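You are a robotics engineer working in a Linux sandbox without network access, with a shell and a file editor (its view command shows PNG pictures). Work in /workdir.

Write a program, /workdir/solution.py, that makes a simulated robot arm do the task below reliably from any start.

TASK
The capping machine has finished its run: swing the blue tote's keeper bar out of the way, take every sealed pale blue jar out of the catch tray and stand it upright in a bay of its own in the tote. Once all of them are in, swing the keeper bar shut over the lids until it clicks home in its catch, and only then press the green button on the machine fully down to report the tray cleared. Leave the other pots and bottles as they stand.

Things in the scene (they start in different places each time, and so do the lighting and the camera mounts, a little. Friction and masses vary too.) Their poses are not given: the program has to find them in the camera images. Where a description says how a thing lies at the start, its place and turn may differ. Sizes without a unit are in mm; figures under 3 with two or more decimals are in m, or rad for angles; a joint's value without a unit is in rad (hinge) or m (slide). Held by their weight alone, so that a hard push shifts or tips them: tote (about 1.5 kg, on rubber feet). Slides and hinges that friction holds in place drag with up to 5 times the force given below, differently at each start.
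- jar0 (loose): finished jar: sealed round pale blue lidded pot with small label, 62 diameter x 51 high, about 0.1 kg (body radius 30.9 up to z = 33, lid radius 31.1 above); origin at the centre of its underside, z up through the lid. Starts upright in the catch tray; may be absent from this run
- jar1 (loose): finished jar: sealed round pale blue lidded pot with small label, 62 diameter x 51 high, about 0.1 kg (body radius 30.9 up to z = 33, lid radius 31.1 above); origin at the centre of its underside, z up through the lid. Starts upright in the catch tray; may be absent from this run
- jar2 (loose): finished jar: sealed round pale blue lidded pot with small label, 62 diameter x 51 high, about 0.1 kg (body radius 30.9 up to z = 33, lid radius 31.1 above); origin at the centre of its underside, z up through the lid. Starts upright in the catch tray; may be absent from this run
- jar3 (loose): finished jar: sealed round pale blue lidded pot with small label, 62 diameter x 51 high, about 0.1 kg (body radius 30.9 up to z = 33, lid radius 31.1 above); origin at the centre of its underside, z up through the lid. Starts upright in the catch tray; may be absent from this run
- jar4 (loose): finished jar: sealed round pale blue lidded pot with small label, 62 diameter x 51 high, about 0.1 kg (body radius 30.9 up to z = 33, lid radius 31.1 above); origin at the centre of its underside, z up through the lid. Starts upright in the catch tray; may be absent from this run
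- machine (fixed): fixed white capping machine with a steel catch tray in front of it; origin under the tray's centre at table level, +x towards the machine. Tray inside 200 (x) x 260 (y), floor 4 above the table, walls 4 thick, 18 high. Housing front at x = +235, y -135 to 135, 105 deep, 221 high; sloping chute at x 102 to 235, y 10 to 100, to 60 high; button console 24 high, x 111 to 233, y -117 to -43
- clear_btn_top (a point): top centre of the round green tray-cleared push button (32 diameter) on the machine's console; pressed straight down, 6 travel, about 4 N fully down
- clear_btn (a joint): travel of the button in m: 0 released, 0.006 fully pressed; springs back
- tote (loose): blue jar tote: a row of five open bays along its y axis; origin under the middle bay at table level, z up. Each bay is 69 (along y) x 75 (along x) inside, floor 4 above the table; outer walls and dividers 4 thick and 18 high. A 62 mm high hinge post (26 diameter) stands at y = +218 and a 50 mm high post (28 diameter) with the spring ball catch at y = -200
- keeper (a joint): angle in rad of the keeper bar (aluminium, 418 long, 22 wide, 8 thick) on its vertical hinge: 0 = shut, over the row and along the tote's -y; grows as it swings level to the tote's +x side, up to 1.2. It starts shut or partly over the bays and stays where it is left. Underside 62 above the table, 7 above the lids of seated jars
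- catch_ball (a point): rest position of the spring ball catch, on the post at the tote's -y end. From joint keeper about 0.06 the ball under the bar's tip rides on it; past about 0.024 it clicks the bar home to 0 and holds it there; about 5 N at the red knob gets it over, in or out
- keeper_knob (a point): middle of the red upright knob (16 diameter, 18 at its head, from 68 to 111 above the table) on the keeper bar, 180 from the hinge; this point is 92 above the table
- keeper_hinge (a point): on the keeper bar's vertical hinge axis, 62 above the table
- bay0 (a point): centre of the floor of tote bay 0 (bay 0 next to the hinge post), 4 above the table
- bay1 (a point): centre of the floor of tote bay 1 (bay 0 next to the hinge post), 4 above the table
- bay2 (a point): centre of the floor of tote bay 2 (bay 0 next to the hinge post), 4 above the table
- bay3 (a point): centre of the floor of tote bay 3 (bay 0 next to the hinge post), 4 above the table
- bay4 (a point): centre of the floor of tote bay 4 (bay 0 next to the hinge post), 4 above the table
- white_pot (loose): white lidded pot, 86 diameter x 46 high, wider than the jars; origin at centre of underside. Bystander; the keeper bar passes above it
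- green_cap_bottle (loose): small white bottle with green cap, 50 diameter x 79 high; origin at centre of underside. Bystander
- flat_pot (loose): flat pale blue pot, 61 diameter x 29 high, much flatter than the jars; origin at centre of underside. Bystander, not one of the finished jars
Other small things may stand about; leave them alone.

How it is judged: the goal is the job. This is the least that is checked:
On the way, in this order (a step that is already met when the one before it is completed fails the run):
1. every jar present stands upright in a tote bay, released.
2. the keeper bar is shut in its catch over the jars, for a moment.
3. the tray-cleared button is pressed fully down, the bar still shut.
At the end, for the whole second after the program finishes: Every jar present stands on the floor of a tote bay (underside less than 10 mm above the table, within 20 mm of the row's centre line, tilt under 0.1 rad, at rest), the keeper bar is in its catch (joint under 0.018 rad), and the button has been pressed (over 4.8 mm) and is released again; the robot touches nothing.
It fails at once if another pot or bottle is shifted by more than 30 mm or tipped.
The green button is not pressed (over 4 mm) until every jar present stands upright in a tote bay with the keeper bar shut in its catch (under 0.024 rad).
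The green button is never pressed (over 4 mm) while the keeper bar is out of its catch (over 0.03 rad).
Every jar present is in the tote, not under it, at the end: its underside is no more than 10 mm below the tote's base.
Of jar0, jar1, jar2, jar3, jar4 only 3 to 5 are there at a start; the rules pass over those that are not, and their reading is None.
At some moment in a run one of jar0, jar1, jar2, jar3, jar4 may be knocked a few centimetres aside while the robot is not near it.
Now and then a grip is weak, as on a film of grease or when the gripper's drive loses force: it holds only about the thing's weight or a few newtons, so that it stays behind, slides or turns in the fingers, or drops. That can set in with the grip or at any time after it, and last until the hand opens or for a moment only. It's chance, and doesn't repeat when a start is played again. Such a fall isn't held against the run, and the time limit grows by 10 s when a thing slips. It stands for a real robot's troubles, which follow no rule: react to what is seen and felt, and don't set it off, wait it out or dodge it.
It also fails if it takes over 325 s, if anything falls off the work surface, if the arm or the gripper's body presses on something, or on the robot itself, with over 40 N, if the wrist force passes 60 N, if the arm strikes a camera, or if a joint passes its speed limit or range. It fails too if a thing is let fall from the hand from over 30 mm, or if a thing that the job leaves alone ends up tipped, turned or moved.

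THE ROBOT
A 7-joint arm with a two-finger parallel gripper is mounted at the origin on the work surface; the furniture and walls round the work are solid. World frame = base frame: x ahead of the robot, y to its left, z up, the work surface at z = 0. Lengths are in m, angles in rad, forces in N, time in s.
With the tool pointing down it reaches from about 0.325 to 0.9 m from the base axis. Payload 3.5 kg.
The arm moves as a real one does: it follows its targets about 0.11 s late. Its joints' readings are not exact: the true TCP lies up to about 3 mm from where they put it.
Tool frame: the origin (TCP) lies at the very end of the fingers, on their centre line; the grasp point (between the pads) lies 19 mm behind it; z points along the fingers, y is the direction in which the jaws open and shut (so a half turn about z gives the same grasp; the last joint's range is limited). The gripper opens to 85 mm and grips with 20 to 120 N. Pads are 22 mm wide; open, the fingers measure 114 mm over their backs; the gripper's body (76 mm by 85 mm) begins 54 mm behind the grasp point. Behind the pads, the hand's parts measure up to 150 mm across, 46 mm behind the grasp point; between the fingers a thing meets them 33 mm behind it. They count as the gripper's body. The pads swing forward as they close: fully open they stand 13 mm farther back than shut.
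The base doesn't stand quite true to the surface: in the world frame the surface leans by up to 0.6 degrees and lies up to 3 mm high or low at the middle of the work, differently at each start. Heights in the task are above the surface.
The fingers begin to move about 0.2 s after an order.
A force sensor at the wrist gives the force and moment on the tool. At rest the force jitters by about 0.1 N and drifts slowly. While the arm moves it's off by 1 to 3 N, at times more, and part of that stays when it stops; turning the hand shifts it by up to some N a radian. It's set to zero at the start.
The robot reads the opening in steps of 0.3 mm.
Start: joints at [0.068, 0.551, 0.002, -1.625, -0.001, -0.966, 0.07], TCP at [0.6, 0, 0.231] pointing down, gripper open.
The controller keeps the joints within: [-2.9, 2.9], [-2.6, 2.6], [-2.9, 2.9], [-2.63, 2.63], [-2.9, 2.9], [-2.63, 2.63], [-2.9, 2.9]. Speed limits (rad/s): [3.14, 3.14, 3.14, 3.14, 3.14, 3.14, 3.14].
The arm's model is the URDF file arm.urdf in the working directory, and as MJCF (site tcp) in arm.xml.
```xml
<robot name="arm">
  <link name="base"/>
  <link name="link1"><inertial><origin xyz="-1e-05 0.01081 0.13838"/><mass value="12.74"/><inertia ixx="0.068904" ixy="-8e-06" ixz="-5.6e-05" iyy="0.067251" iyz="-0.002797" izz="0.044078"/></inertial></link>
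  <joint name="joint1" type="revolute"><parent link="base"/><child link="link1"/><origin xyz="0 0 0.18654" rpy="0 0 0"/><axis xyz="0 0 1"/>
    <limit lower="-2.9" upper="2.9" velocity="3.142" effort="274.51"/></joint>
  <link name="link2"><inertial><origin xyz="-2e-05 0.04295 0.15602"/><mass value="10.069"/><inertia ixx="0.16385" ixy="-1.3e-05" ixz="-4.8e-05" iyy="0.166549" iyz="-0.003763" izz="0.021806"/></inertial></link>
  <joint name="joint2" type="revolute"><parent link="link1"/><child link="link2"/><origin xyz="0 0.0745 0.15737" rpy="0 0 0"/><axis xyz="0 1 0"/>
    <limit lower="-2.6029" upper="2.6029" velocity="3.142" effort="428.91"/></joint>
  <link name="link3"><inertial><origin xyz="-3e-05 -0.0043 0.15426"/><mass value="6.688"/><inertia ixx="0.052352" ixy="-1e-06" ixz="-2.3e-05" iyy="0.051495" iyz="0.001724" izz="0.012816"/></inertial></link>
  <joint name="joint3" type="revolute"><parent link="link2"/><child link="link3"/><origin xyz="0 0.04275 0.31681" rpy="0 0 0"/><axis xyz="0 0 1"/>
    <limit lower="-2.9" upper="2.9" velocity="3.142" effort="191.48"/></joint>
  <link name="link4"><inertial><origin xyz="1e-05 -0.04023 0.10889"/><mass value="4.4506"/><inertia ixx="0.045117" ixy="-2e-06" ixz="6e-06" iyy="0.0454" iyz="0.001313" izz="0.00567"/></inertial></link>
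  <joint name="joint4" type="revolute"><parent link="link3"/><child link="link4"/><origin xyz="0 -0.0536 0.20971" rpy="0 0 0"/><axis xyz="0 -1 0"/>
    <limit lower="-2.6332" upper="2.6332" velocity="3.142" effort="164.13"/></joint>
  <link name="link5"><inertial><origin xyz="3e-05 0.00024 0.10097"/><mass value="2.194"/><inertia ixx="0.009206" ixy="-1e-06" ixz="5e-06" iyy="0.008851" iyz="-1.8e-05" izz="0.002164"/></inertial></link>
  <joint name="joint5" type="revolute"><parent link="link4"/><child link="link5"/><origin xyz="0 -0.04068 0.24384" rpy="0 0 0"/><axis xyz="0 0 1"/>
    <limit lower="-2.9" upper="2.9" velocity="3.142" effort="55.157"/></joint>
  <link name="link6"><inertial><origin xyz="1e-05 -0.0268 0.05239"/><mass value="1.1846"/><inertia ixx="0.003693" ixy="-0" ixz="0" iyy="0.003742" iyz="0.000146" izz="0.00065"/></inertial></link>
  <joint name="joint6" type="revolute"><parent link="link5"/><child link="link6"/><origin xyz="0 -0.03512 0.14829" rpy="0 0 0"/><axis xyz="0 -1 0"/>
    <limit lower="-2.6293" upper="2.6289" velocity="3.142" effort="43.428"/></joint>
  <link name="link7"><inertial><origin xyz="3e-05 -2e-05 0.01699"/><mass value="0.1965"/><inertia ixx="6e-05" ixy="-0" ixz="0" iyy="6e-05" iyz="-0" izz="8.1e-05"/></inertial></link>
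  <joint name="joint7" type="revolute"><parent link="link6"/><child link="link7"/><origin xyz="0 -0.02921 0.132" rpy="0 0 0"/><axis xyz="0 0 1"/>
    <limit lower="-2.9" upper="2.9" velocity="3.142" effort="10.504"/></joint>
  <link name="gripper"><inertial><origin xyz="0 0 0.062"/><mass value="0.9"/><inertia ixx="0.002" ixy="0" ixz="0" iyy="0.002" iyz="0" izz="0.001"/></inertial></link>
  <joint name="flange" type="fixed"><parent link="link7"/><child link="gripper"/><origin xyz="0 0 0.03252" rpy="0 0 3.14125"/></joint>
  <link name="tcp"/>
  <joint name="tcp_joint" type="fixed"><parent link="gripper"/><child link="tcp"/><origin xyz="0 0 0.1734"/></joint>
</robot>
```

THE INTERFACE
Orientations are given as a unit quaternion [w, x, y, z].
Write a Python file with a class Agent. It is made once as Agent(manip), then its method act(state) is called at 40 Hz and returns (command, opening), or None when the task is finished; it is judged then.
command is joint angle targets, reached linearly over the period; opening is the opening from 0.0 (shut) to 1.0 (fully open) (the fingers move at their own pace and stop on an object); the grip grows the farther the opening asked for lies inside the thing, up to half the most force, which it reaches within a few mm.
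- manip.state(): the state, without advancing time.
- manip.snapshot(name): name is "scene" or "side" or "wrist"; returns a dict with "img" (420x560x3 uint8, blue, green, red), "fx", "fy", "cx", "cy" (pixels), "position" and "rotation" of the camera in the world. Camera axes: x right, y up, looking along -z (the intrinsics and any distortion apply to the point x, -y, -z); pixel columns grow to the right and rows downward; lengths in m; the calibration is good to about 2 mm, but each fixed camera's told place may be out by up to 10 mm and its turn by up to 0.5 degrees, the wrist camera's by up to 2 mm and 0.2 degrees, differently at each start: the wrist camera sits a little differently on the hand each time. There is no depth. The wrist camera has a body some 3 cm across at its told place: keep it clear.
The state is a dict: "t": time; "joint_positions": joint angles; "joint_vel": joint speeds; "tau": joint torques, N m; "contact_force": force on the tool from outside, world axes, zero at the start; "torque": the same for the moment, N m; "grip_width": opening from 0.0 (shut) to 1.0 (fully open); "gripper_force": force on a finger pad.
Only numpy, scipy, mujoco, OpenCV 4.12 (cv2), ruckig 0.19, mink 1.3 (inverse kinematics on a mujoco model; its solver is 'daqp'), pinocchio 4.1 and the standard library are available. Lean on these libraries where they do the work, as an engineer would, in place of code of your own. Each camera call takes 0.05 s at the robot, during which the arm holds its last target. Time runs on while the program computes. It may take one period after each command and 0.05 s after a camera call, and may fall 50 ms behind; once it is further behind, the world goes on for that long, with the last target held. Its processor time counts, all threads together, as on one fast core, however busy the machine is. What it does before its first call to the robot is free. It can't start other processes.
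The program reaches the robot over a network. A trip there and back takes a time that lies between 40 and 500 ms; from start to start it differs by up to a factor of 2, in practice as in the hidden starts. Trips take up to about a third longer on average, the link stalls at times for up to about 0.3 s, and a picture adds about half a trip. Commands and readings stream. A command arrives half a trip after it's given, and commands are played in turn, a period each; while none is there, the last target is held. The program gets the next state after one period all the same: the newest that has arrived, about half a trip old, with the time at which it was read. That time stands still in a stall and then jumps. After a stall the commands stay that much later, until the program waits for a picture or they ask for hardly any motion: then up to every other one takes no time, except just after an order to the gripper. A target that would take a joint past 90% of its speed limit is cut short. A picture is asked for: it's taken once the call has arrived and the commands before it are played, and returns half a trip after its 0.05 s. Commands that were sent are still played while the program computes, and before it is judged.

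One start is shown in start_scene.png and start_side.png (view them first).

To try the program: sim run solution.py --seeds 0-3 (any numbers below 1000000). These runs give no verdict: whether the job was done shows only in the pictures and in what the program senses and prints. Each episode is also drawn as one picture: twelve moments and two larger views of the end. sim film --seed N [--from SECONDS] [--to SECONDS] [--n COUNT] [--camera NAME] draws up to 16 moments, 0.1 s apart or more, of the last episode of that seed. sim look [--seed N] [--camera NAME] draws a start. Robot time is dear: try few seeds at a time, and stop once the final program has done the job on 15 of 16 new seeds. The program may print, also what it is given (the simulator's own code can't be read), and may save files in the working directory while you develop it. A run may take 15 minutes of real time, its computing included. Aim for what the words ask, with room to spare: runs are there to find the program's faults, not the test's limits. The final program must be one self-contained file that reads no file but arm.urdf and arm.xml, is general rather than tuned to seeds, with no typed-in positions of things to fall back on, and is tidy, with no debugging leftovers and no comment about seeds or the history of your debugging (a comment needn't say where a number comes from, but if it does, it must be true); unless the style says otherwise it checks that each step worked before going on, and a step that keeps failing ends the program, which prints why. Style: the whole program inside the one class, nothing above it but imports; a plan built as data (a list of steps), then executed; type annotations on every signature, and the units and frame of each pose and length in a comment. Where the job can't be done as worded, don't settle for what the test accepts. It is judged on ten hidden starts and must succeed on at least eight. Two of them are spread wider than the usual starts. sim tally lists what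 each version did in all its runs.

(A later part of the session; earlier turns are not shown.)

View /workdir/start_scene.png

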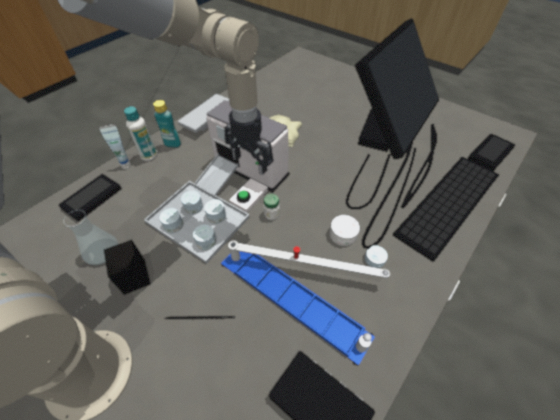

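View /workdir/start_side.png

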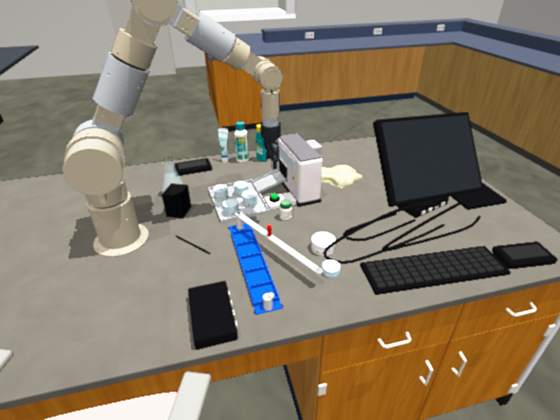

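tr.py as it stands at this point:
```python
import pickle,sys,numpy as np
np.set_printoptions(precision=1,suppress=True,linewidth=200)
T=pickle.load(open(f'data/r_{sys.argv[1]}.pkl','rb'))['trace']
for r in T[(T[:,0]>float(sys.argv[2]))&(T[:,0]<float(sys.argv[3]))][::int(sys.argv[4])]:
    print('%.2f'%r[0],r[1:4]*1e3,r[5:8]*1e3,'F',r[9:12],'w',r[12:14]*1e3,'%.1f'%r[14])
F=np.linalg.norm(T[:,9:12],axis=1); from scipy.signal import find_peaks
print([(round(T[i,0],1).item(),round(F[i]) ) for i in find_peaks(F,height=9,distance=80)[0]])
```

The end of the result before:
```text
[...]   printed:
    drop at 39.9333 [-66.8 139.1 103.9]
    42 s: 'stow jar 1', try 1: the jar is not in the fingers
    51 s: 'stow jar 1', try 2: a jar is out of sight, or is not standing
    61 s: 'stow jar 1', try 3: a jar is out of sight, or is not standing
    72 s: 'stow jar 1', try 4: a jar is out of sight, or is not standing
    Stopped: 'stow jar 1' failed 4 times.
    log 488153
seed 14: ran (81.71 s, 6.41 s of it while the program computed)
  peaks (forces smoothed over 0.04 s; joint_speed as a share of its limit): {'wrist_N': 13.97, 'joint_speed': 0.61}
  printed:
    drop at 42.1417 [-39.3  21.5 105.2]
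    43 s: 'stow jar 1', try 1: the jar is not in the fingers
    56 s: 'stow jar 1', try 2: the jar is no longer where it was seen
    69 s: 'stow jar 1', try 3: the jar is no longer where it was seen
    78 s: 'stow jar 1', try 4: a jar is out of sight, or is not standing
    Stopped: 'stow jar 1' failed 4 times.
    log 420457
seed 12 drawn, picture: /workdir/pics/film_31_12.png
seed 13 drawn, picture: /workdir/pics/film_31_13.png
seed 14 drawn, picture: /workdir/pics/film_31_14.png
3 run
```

```bash
cd /workdir; python3 -c "
import pickle,cv2,numpy as np
R=[]
for t in '514215 488153 420457'.split():
    S=pickle.load(open(f'data/r_{t}.pkl','rb'))['shots']; print(len(S)); R.append(np.hstack([S[i]['img'] for i in (-5,-4,-3)]))
cv2.imwrite('m.png',np.vstack(R))"; grep -v -e _find_knob -e _is_jar -e KEEPER data/r_514215.log | awk '($1>86&&$1<112)||($1>131&&$1<141)';  grep -v -e _find_knob -e _is_jar -e KEEPER data/r_420457.log | awk '($1>28&&$1<57)'; python3 tr.py 246990 83 89 8
```

View /workdir/m.png

```text
54
31
33
  88.9 _measure_tote #25 1 [ 498.8 -235.4    1.2  -66.6   -0.8   -7. ] d [-0.   0.3  0. ] sup 0.92 cpu 0.05
  95.3 _fit_jar #29 5 [ 489.1 -381.9    6.2    0.     0.     0. ] d [0.2 1.2 0. ] sup 0.99 cpu 0.04
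  95.3 _fit_jar #29 5 [ 489.7 -382.     8.3    0.   -14.3   -7.8] d [0.8 1.1 2. ] sup 0.99 cpu 0.07
  95.3 _fit_jar #29 5 [432.7 -96.    4.2   0.    0.    0. ] d [ 0.7 -1.3  0. ] sup 0.90 cpu 0.07
  95.3 _fit_jar #29 5 [432.7 -95.6   2.2   0.  -12.5  -0.2] d [ 0.7 -1.  -2. ] sup 0.90 cpu 0.12
  95.3 _fit_jar #29 5 [543.9 277.    1.6   0.    0.    0. ] d [-1.2 -1.6  0. ] sup 0.88 cpu 0.07
  95.3 _fit_jar #29 5 [543.8 276.    3.8   0.  -13.7   5.5] d [-1.3 -2.6  2.2] sup 0.88 cpu 0.11
  95.3 _fit_jar #29 5 [411.8 340.6   1.1   0.    0.    0. ] d [3.  0.7 0. ] sup 0.84 cpu 0.06
  95.3 _fit_jar #29 5 [412.1 340.9   0.6   0.  -10.4  -1.8] d [ 3.3  1.1 -0.5] sup 0.84 cpu 0.10
  95.3 _fit_jar #29 5 [521. 359.   1.   0.   0.   0.] d [-1.4 -1.3  0. ] sup 0.86 cpu 0.06
  95.3 _fit_jar #29 5 [521.2 358.8   1.3   0.   -8.5   0.6] d [-1.3 -1.5  0.3] sup 0.87 cpu 0.08
  95.3 _fit_jar #29 5 [412.4 150.4   2.5   0.    0.    0. ] d [-7.9 -0.3  0. ] sup 0.19 cpu 0.10
  95.3 _fit_jar #29 5 [409.5 152.6   1.6   0.  110.   81.5] d [-10.8   1.9  -0.9] sup 0.27 cpu 0.18
  95.3 YAW -2.13 gap 0.0072
  95.3 YAW -0.61 gap 0.0411
  95.3 YAW -0.52 gap 0.0184
  95.3 YAW -1.52 gap 0.0424
  95.3 YAW -1.52 gap 0.0424
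  98.5 _pick #30 1 [432.4 -95.7   4.2   0.    0.    0. ] d [-0.3  0.2  0. ] sup 0.95 cpu 0.03
  98.5 _fit_jar #30 7 [432.4 -95.8   4.2   0.    0.    0. ] d [ 0. -0.  0.] sup 0.94 cpu 0.10
  98.5 _fit_jar #30 7 [432.6 -95.9   4.4   0.   -6.   -1.1] d [ 0.3 -0.1  0.2] sup 0.93 cpu 0.16
  98.5 YAW -1.52 gap 0.0423
 108.3 FEEL above lowest 17.0 F [-0.8  1.5  4.7] took 2.4
 109.9 _set_down #31 1 [ 494.7 -308.1    5.7  -66.6   -0.8   -7. ] d [0.8 0.1 0. ] sup 0.71 cpu 0.03
 134.1 _measure_tote #39 1 [ 498.8 -235.5    1.2  -66.8   -0.8   -7. ] d [0.  0.1 0. ] sup 0.89 cpu 0.05
 140.5 _fit_jar #43 5 [ 489.1 -381.9    6.2    0.     0.     0. ] d [0.2 1.3 0. ] sup 0.98 cpu 0.06
 140.5 _fit_jar #43 5 [ 489.7 -382.1    8.3    0.   -13.3   -9.6] d [0.8 1.  2. ] sup 0.99 cpu 0.08
 140.5 _fit_jar #43 5 [ 493.8 -308.4    5.7    0.     0.     0. ] d [-0.1 -1.1  0. ] sup 0.98 cpu 0.05
 140.5 _fit_jar #43 5 [ 494.2 -308.7    7.8    0.    -3.2   -6.5] d [ 0.3 -1.4  2.1] sup 1.00 cpu 0.08
 140.5 _fit_jar #43 5 [411.9 340.5   1.1   0.    0.    0. ] d [-1.3 -3.1  0. ] sup 0.85 cpu 0.06
 140.5 _fit_jar #43 5 [412.3 340.5   1.1   0.  -12.4  -0.5] d [-0.9 -3.   0. ] sup 0.85 cpu 0.08
 140.5 _fit_jar #43 5 [353.5 -39.5   3.8   0.    0.    0. ] d [2.1 1.7 0. ] sup 0.32 cpu 0.12
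 140.5 _fit_jar #43 5 [353.2 -38.8   9.5   0.   28.3   9.6] d [1.8 2.3 5.8] sup 0.36 cpu 0.23
 140.5 _fit_jar #43 5 [521.1 359.    1.    0.    0.    0. ] d [-1.4 -1.2  0. ] sup 0.89 cpu 0.05
 140.5 _fit_jar #43 5 [521.3 358.8   1.6   0.   -9.3   3.5] d [-1.2 -1.5  0.6] sup 0.90 cpu 0.08
 140.5 _fit_jar #43 5 [353.5 -39.5   3.8   0.    0.    0. ] d [2.1 1.7 0. ] sup 0.32 cpu 0.13
 140.5 _fit_jar #43 5 [353.2 -38.8   9.5   0.   28.3   9.6] d [1.8 2.3 5.8] sup 0.36 cpu 0.24
 140.5 _fit_jar #43 5 [ 310.7 -399.6    6.3    0.     0.     0. ] d [-0.7 -0.3  0. ] sup 0.46 cpu 0.06
 140.5 _fit_jar #43 5 [ 315.3 -409.4   23.4    0.  -109.6 -202.8] d [  3.9 -10.1  17.1] sup 0.41 cpu 0.09
 140.5 _fit_jar #43 5 [672.2  79.2   3.    0.    0.    0. ] d [ 7.9 -3.   0. ] sup 0.21 cpu 0.10
 140.5 _fit_jar #43 5 [ 697.6   92.6  -41.8    0.   -28.  -111.7] d [ 33.3  10.4 -44.8] sup 0.40 cpu 0.16
  30.1 _find_jars #14 1 [476.5 156.5   4.2   0.    0.    0. ] d [-0.3  1.4  0. ] sup 0.89 cpu 0.02
  30.1 _find_jars #14 1 [584.4 167.4   4.2   0.    0.    0. ] d [ 0.4 -1.1  0. ] sup 1.00 cpu 0.02
  30.1 _find_jars #14 1 [524.4 243.2   4.2   0.    0.    0. ] d [-0.8 -0.5  0. ] sup 1.00 cpu 0.02
  30.1 _find_jars #14 1 [471.1 315.8   4.2   0.    0.    0. ] d [0.3 0.6 0. ] sup 0.93 cpu 0.02
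  30.1 _find_jars #14 1 [573.1 327.2   4.2   0.    0.    0. ] d [-0.9 -1.   0. ] sup 0.93 cpu 0.03
  30.1 YAW 0.92 gap 0.0370
  30.1 YAW 2.45 gap 0.0290
  30.1 YAW -1.47 gap 0.0337
  30.1 YAW -0.62 gap 0.0356
  30.1 YAW 3.12 gap 0.0168
  30.1 YAW 0.92 gap 0.0370
  32.9 _pick #15 1 [476.6 156.    4.2   0.    0.    0. ] d [ 0.2 -0.5  0. ] sup 0.82 cpu 0.03
  32.9 _fit_jar #15 3 [476.6 156.2   4.2   0.    0.    0. ] d [-0.   0.1  0. ] sup 0.81 cpu 0.06
  32.9 _fit_jar #15 3 [477.9 156.5   5.3   0.  -30.2   5.7] d [1.3 0.4 1.1] sup 0.92 cpu 0.09
  32.9 YAW 0.92 gap 0.0358
  45.8 _measure_tote #16 1 [ 477.2 -306.5    0.8   28.7   -0.6   -1.9] d [-0. -0.  0.] sup 0.94 cpu 0.04
  52.5 _fit_jar #20 5 [524.5 242.8   3.9   0.    0.    0. ] d [-1.  -0.3  0. ] sup 0.99 cpu 0.06
  52.5 _fit_jar #20 5 [525.  243.2   3.6   0.  -16.4   7.3] d [-0.5  0.1 -0.2] sup 1.00 cpu 0.06
  52.5 _fit_jar #20 5 [584.4 167.3   4.    0.    0.    0. ] d [ 0.8 -1.5  0. ] sup 1.00 cpu 0.05
  52.5 _fit_jar #20 5 [585.1 167.3   3.4   0.  -17.9  -2.6] d [ 1.4 -1.5 -0.6] sup 0.99 cpu 0.06
  52.5 _fit_jar #20 5 [ 633.5 -366.4    5.     0.     0.     0. ] d [-1.4 -4.4  0. ] sup 0.55 cpu 0.10
  52.5 _fit_jar #20 5 [ 641.5 -361.1  -14.6    0.  -162.7  105.5] d [  6.6   0.9 -19.6] sup 0.65 cpu 0.15
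  52.5 _fit_jar #20 5 [471.3 315.3   3.7   0.    0.    0. ] d [-0.  -2.2  0. ] sup 0.93 cpu 0.06
  52.5 _fit_jar #20 5 [471.5 315.8   3.5   0.   -5.2  10.6] d [ 0.2 -1.7 -0.2] sup 0.93 cpu 0.10
  52.5 _fit_jar #20 5 [ 477.3 -303.4    4.8    0.     0.     0. ] d [-3.8 -1.   0. ] sup 0.32 cpu 0.15
  52.5 _fit_jar #20 5 [ 475.2 -304.6   12.8    0.    97.5   89.3] d [-5.9 -2.2  8. ] sup 0.51 cpu 0.17
  52.5 _fit_jar #20 5 [547.5 345.6   3.7   0.    0.    0. ] d [0.9 1.8 0. ] sup 0.84 cpu 0.04
  52.5 _fit_jar #20 5 [548.1 345.6   3.2   0.  -15.9 -17.2] d [ 1.5  1.8 -0.5] sup 0.86 cpu 0.08
  52.5 _fit_jar #20 5 [659.5  58.5   4.3   0.    0.    0. ] d [ 0.9 -8.3  0. ] sup 0.29 cpu 0.08
  52.5 _fit_jar #20 5 [ 667.    70.7   17.6    0.  -347.6  184.4] d [ 8.4  3.9 13.3] sup 0.35 cpu 0.16
  52.5 YAW -1.47 gap 0.0336
  52.5 YAW 2.45 gap 0.0290
  52.5 YAW -0.28 gap 0.0213
  52.5 YAW 0.74 gap 0.0258
  52.5 YAW -1.09 gap 0.0932
  52.5 YAW -1.09 gap 0.0932
  56.5 _pick #21 1 [ 473.8 -306.3   12.8    0.    97.5   89.3] d [-1.5 -1.7  0. ] sup 0.28 cpu 0.04
83.01 [ 466.  -233.9   71. ] [ 445.2 -174.6   70.7] F [-1.7  1.1 -1.8] w [50.  61.4] 16.4
83.21 [ 480.7 -275.4   71. ] [ 460.4 -218.8   70.3] F [-0.   0.1 -1. ] w [50.  61.4] 16.4
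83.41 [ 487.2 -293.6   71. ] [ 475.5 -262.3   69.9] F [-1.3  0.2 -0. ] w [50.  61.4] 16.4
83.61 [ 487.4 -294.2   70.7] [ 485.  -290.8   69.1] F [-0.3  0.3 -0.4] w [50.  61.4] 16.4
83.81 [ 487.4 -294.2   63.5] [ 486.7 -293.3   70. ] F [-0.3  0.9 -0.9] w [50.  61.4] 16.4
84.01 [ 487.4 -294.2   51.7] [ 488.  -294.1   67.9] F [-0.5 -0.1 -0.6] w [50.  61.4] 16.4
84.21 [ 487.4 -294.2   47.7] [ 487.6 -293.9   55.2] F [ 0.2  0.8 -1.5] w [50.  61.4] 16.4
84.41 [ 487.4 -294.2   47.7] [ 487.2 -293.8   47.6] F [-0.2  0.8 -0.3] w [50.  61.4] 16.4
84.61 [ 487.4 -294.2   47.7] [ 487.4 -294.2   47.5] F [-0.6  0.3 -0.8] w [50.  61.4] 16.4
84.81 [ 487.4 -294.2   45.5] [ 487.4 -294.2   47.6] F [-0.3  0.3 -0.6] w [50.  61.4] 16.4
85.01 [ 487.4 -294.2   44.2] [ 487.6 -294.3   46.2] F [-0.3  0.3 -0.5] w [50.  61.4] 16.4
85.21 [ 487.4 -294.2   43.4] [ 487.6 -294.3   45.4] F [-0.2  0.4 -1. ] w [50.  61.4] 16.4
85.41 [ 487.4 -294.2   41.5] [ 487.3 -294.2   43.5] F [-0.5  0.3 -0.9] w [50.  61.4] 16.4
85.61 [ 487.4 -294.2   39.9] [ 487.4 -294.2   41.9] F [-0.4  0.2 -0.7] w [50.  61.4] 16.4
85.81 [ 487.4 -294.2   38.8] [ 487.6 -294.3   40.8] F [ 0.2  0.3 -0.7] w [50.  61.4] 16.4
86.01 [ 487.4 -294.2   37.1] [ 487.3 -294.1   39.1] F [-0.5  0.7 -0.8] w [50.  61.4] 16.4
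86.21 [ 487.4 -294.2   35.5] [ 487.4 -294.2   37.5] F [-0.7 -0.  -0.8] w [50.  61.4] 16.4
86.41 [ 487.4 -294.2   34.3] [ 487.6 -294.3   36.3] F [-0.5  0.4 -0.3] w [50.  61.4] 16.4
86.61 [ 487.4 -294.2   32.6] [ 487.4 -294.2   34.6] F [-0.3  0.6 -0.6] w [50.  61.4] 16.4
86.81 [ 487.4 -294.2   31. ] [ 487.4 -294.2   33. ] F [-0.1  0.6 -0.8] w [50.  61.4] 16.4
87.01 [ 487.4 -294.2   29.8] [ 487.5 -294.2   31.8] F [-0.3 -0.2 -0.4] w [50.  61.4] 16.4
87.21 [ 487.4 -294.2   28.1] [ 487.4 -294.2   30.1] F [-0.4  0.1 -0.6] w [50.  61.4] 16.4
87.41 [ 487.4 -294.2   26.5] [ 487.4 -294.2   28.5] F [ 0.1  0.4 -1. ] w [50.  61.4] 16.4
87.61 [ 487.4 -294.2   25.2] [ 487.5 -294.2   27.2] F [-0.3  0.4 -0.4] w [50.  61.4] 16.4
87.81 [ 487.4 -294.2   23.7] [ 487.4 -294.2   25.7] F [-0.4  0.1 -0.6] w [50.  61.4] 16.4
88.01 [ 487.4 -294.2   22.3] [ 487.6 -294.3   24.3] F [-0.2  0.3  1.5] w [50.  61.4] 16.7
88.21 [ 487.4 -294.2   20.9] [ 487.6 -294.4   22.9] F [-0.1  0.1  1.5] w [50.  61.4] 16.4
88.41 [ 487.4 -294.2   19.6] [ 487.6 -294.4   21.6] F [-0.3  0.   1.4] w [50.  61.4] 16.4
88.61 [ 487.4 -294.2   18.1] [ 487.6 -294.4   20.1] F [ 0.2 -0.1  1.4] w [50.  61.4] 16.4
88.81 [ 487.4 -294.2   16.6] [ 487.5 -294.3   18.6] F [0.2 0.5 1.7] w [50.  61.4] 16.4
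[(37.7, 17), (48.7, 17), (58.3, 16), (68.5, 18), (78.0, 14), (89.3, 28), (109.2, 10), (111.3, 23), (114.9, 20), (116.9, 25), (129.5, 23)]
```

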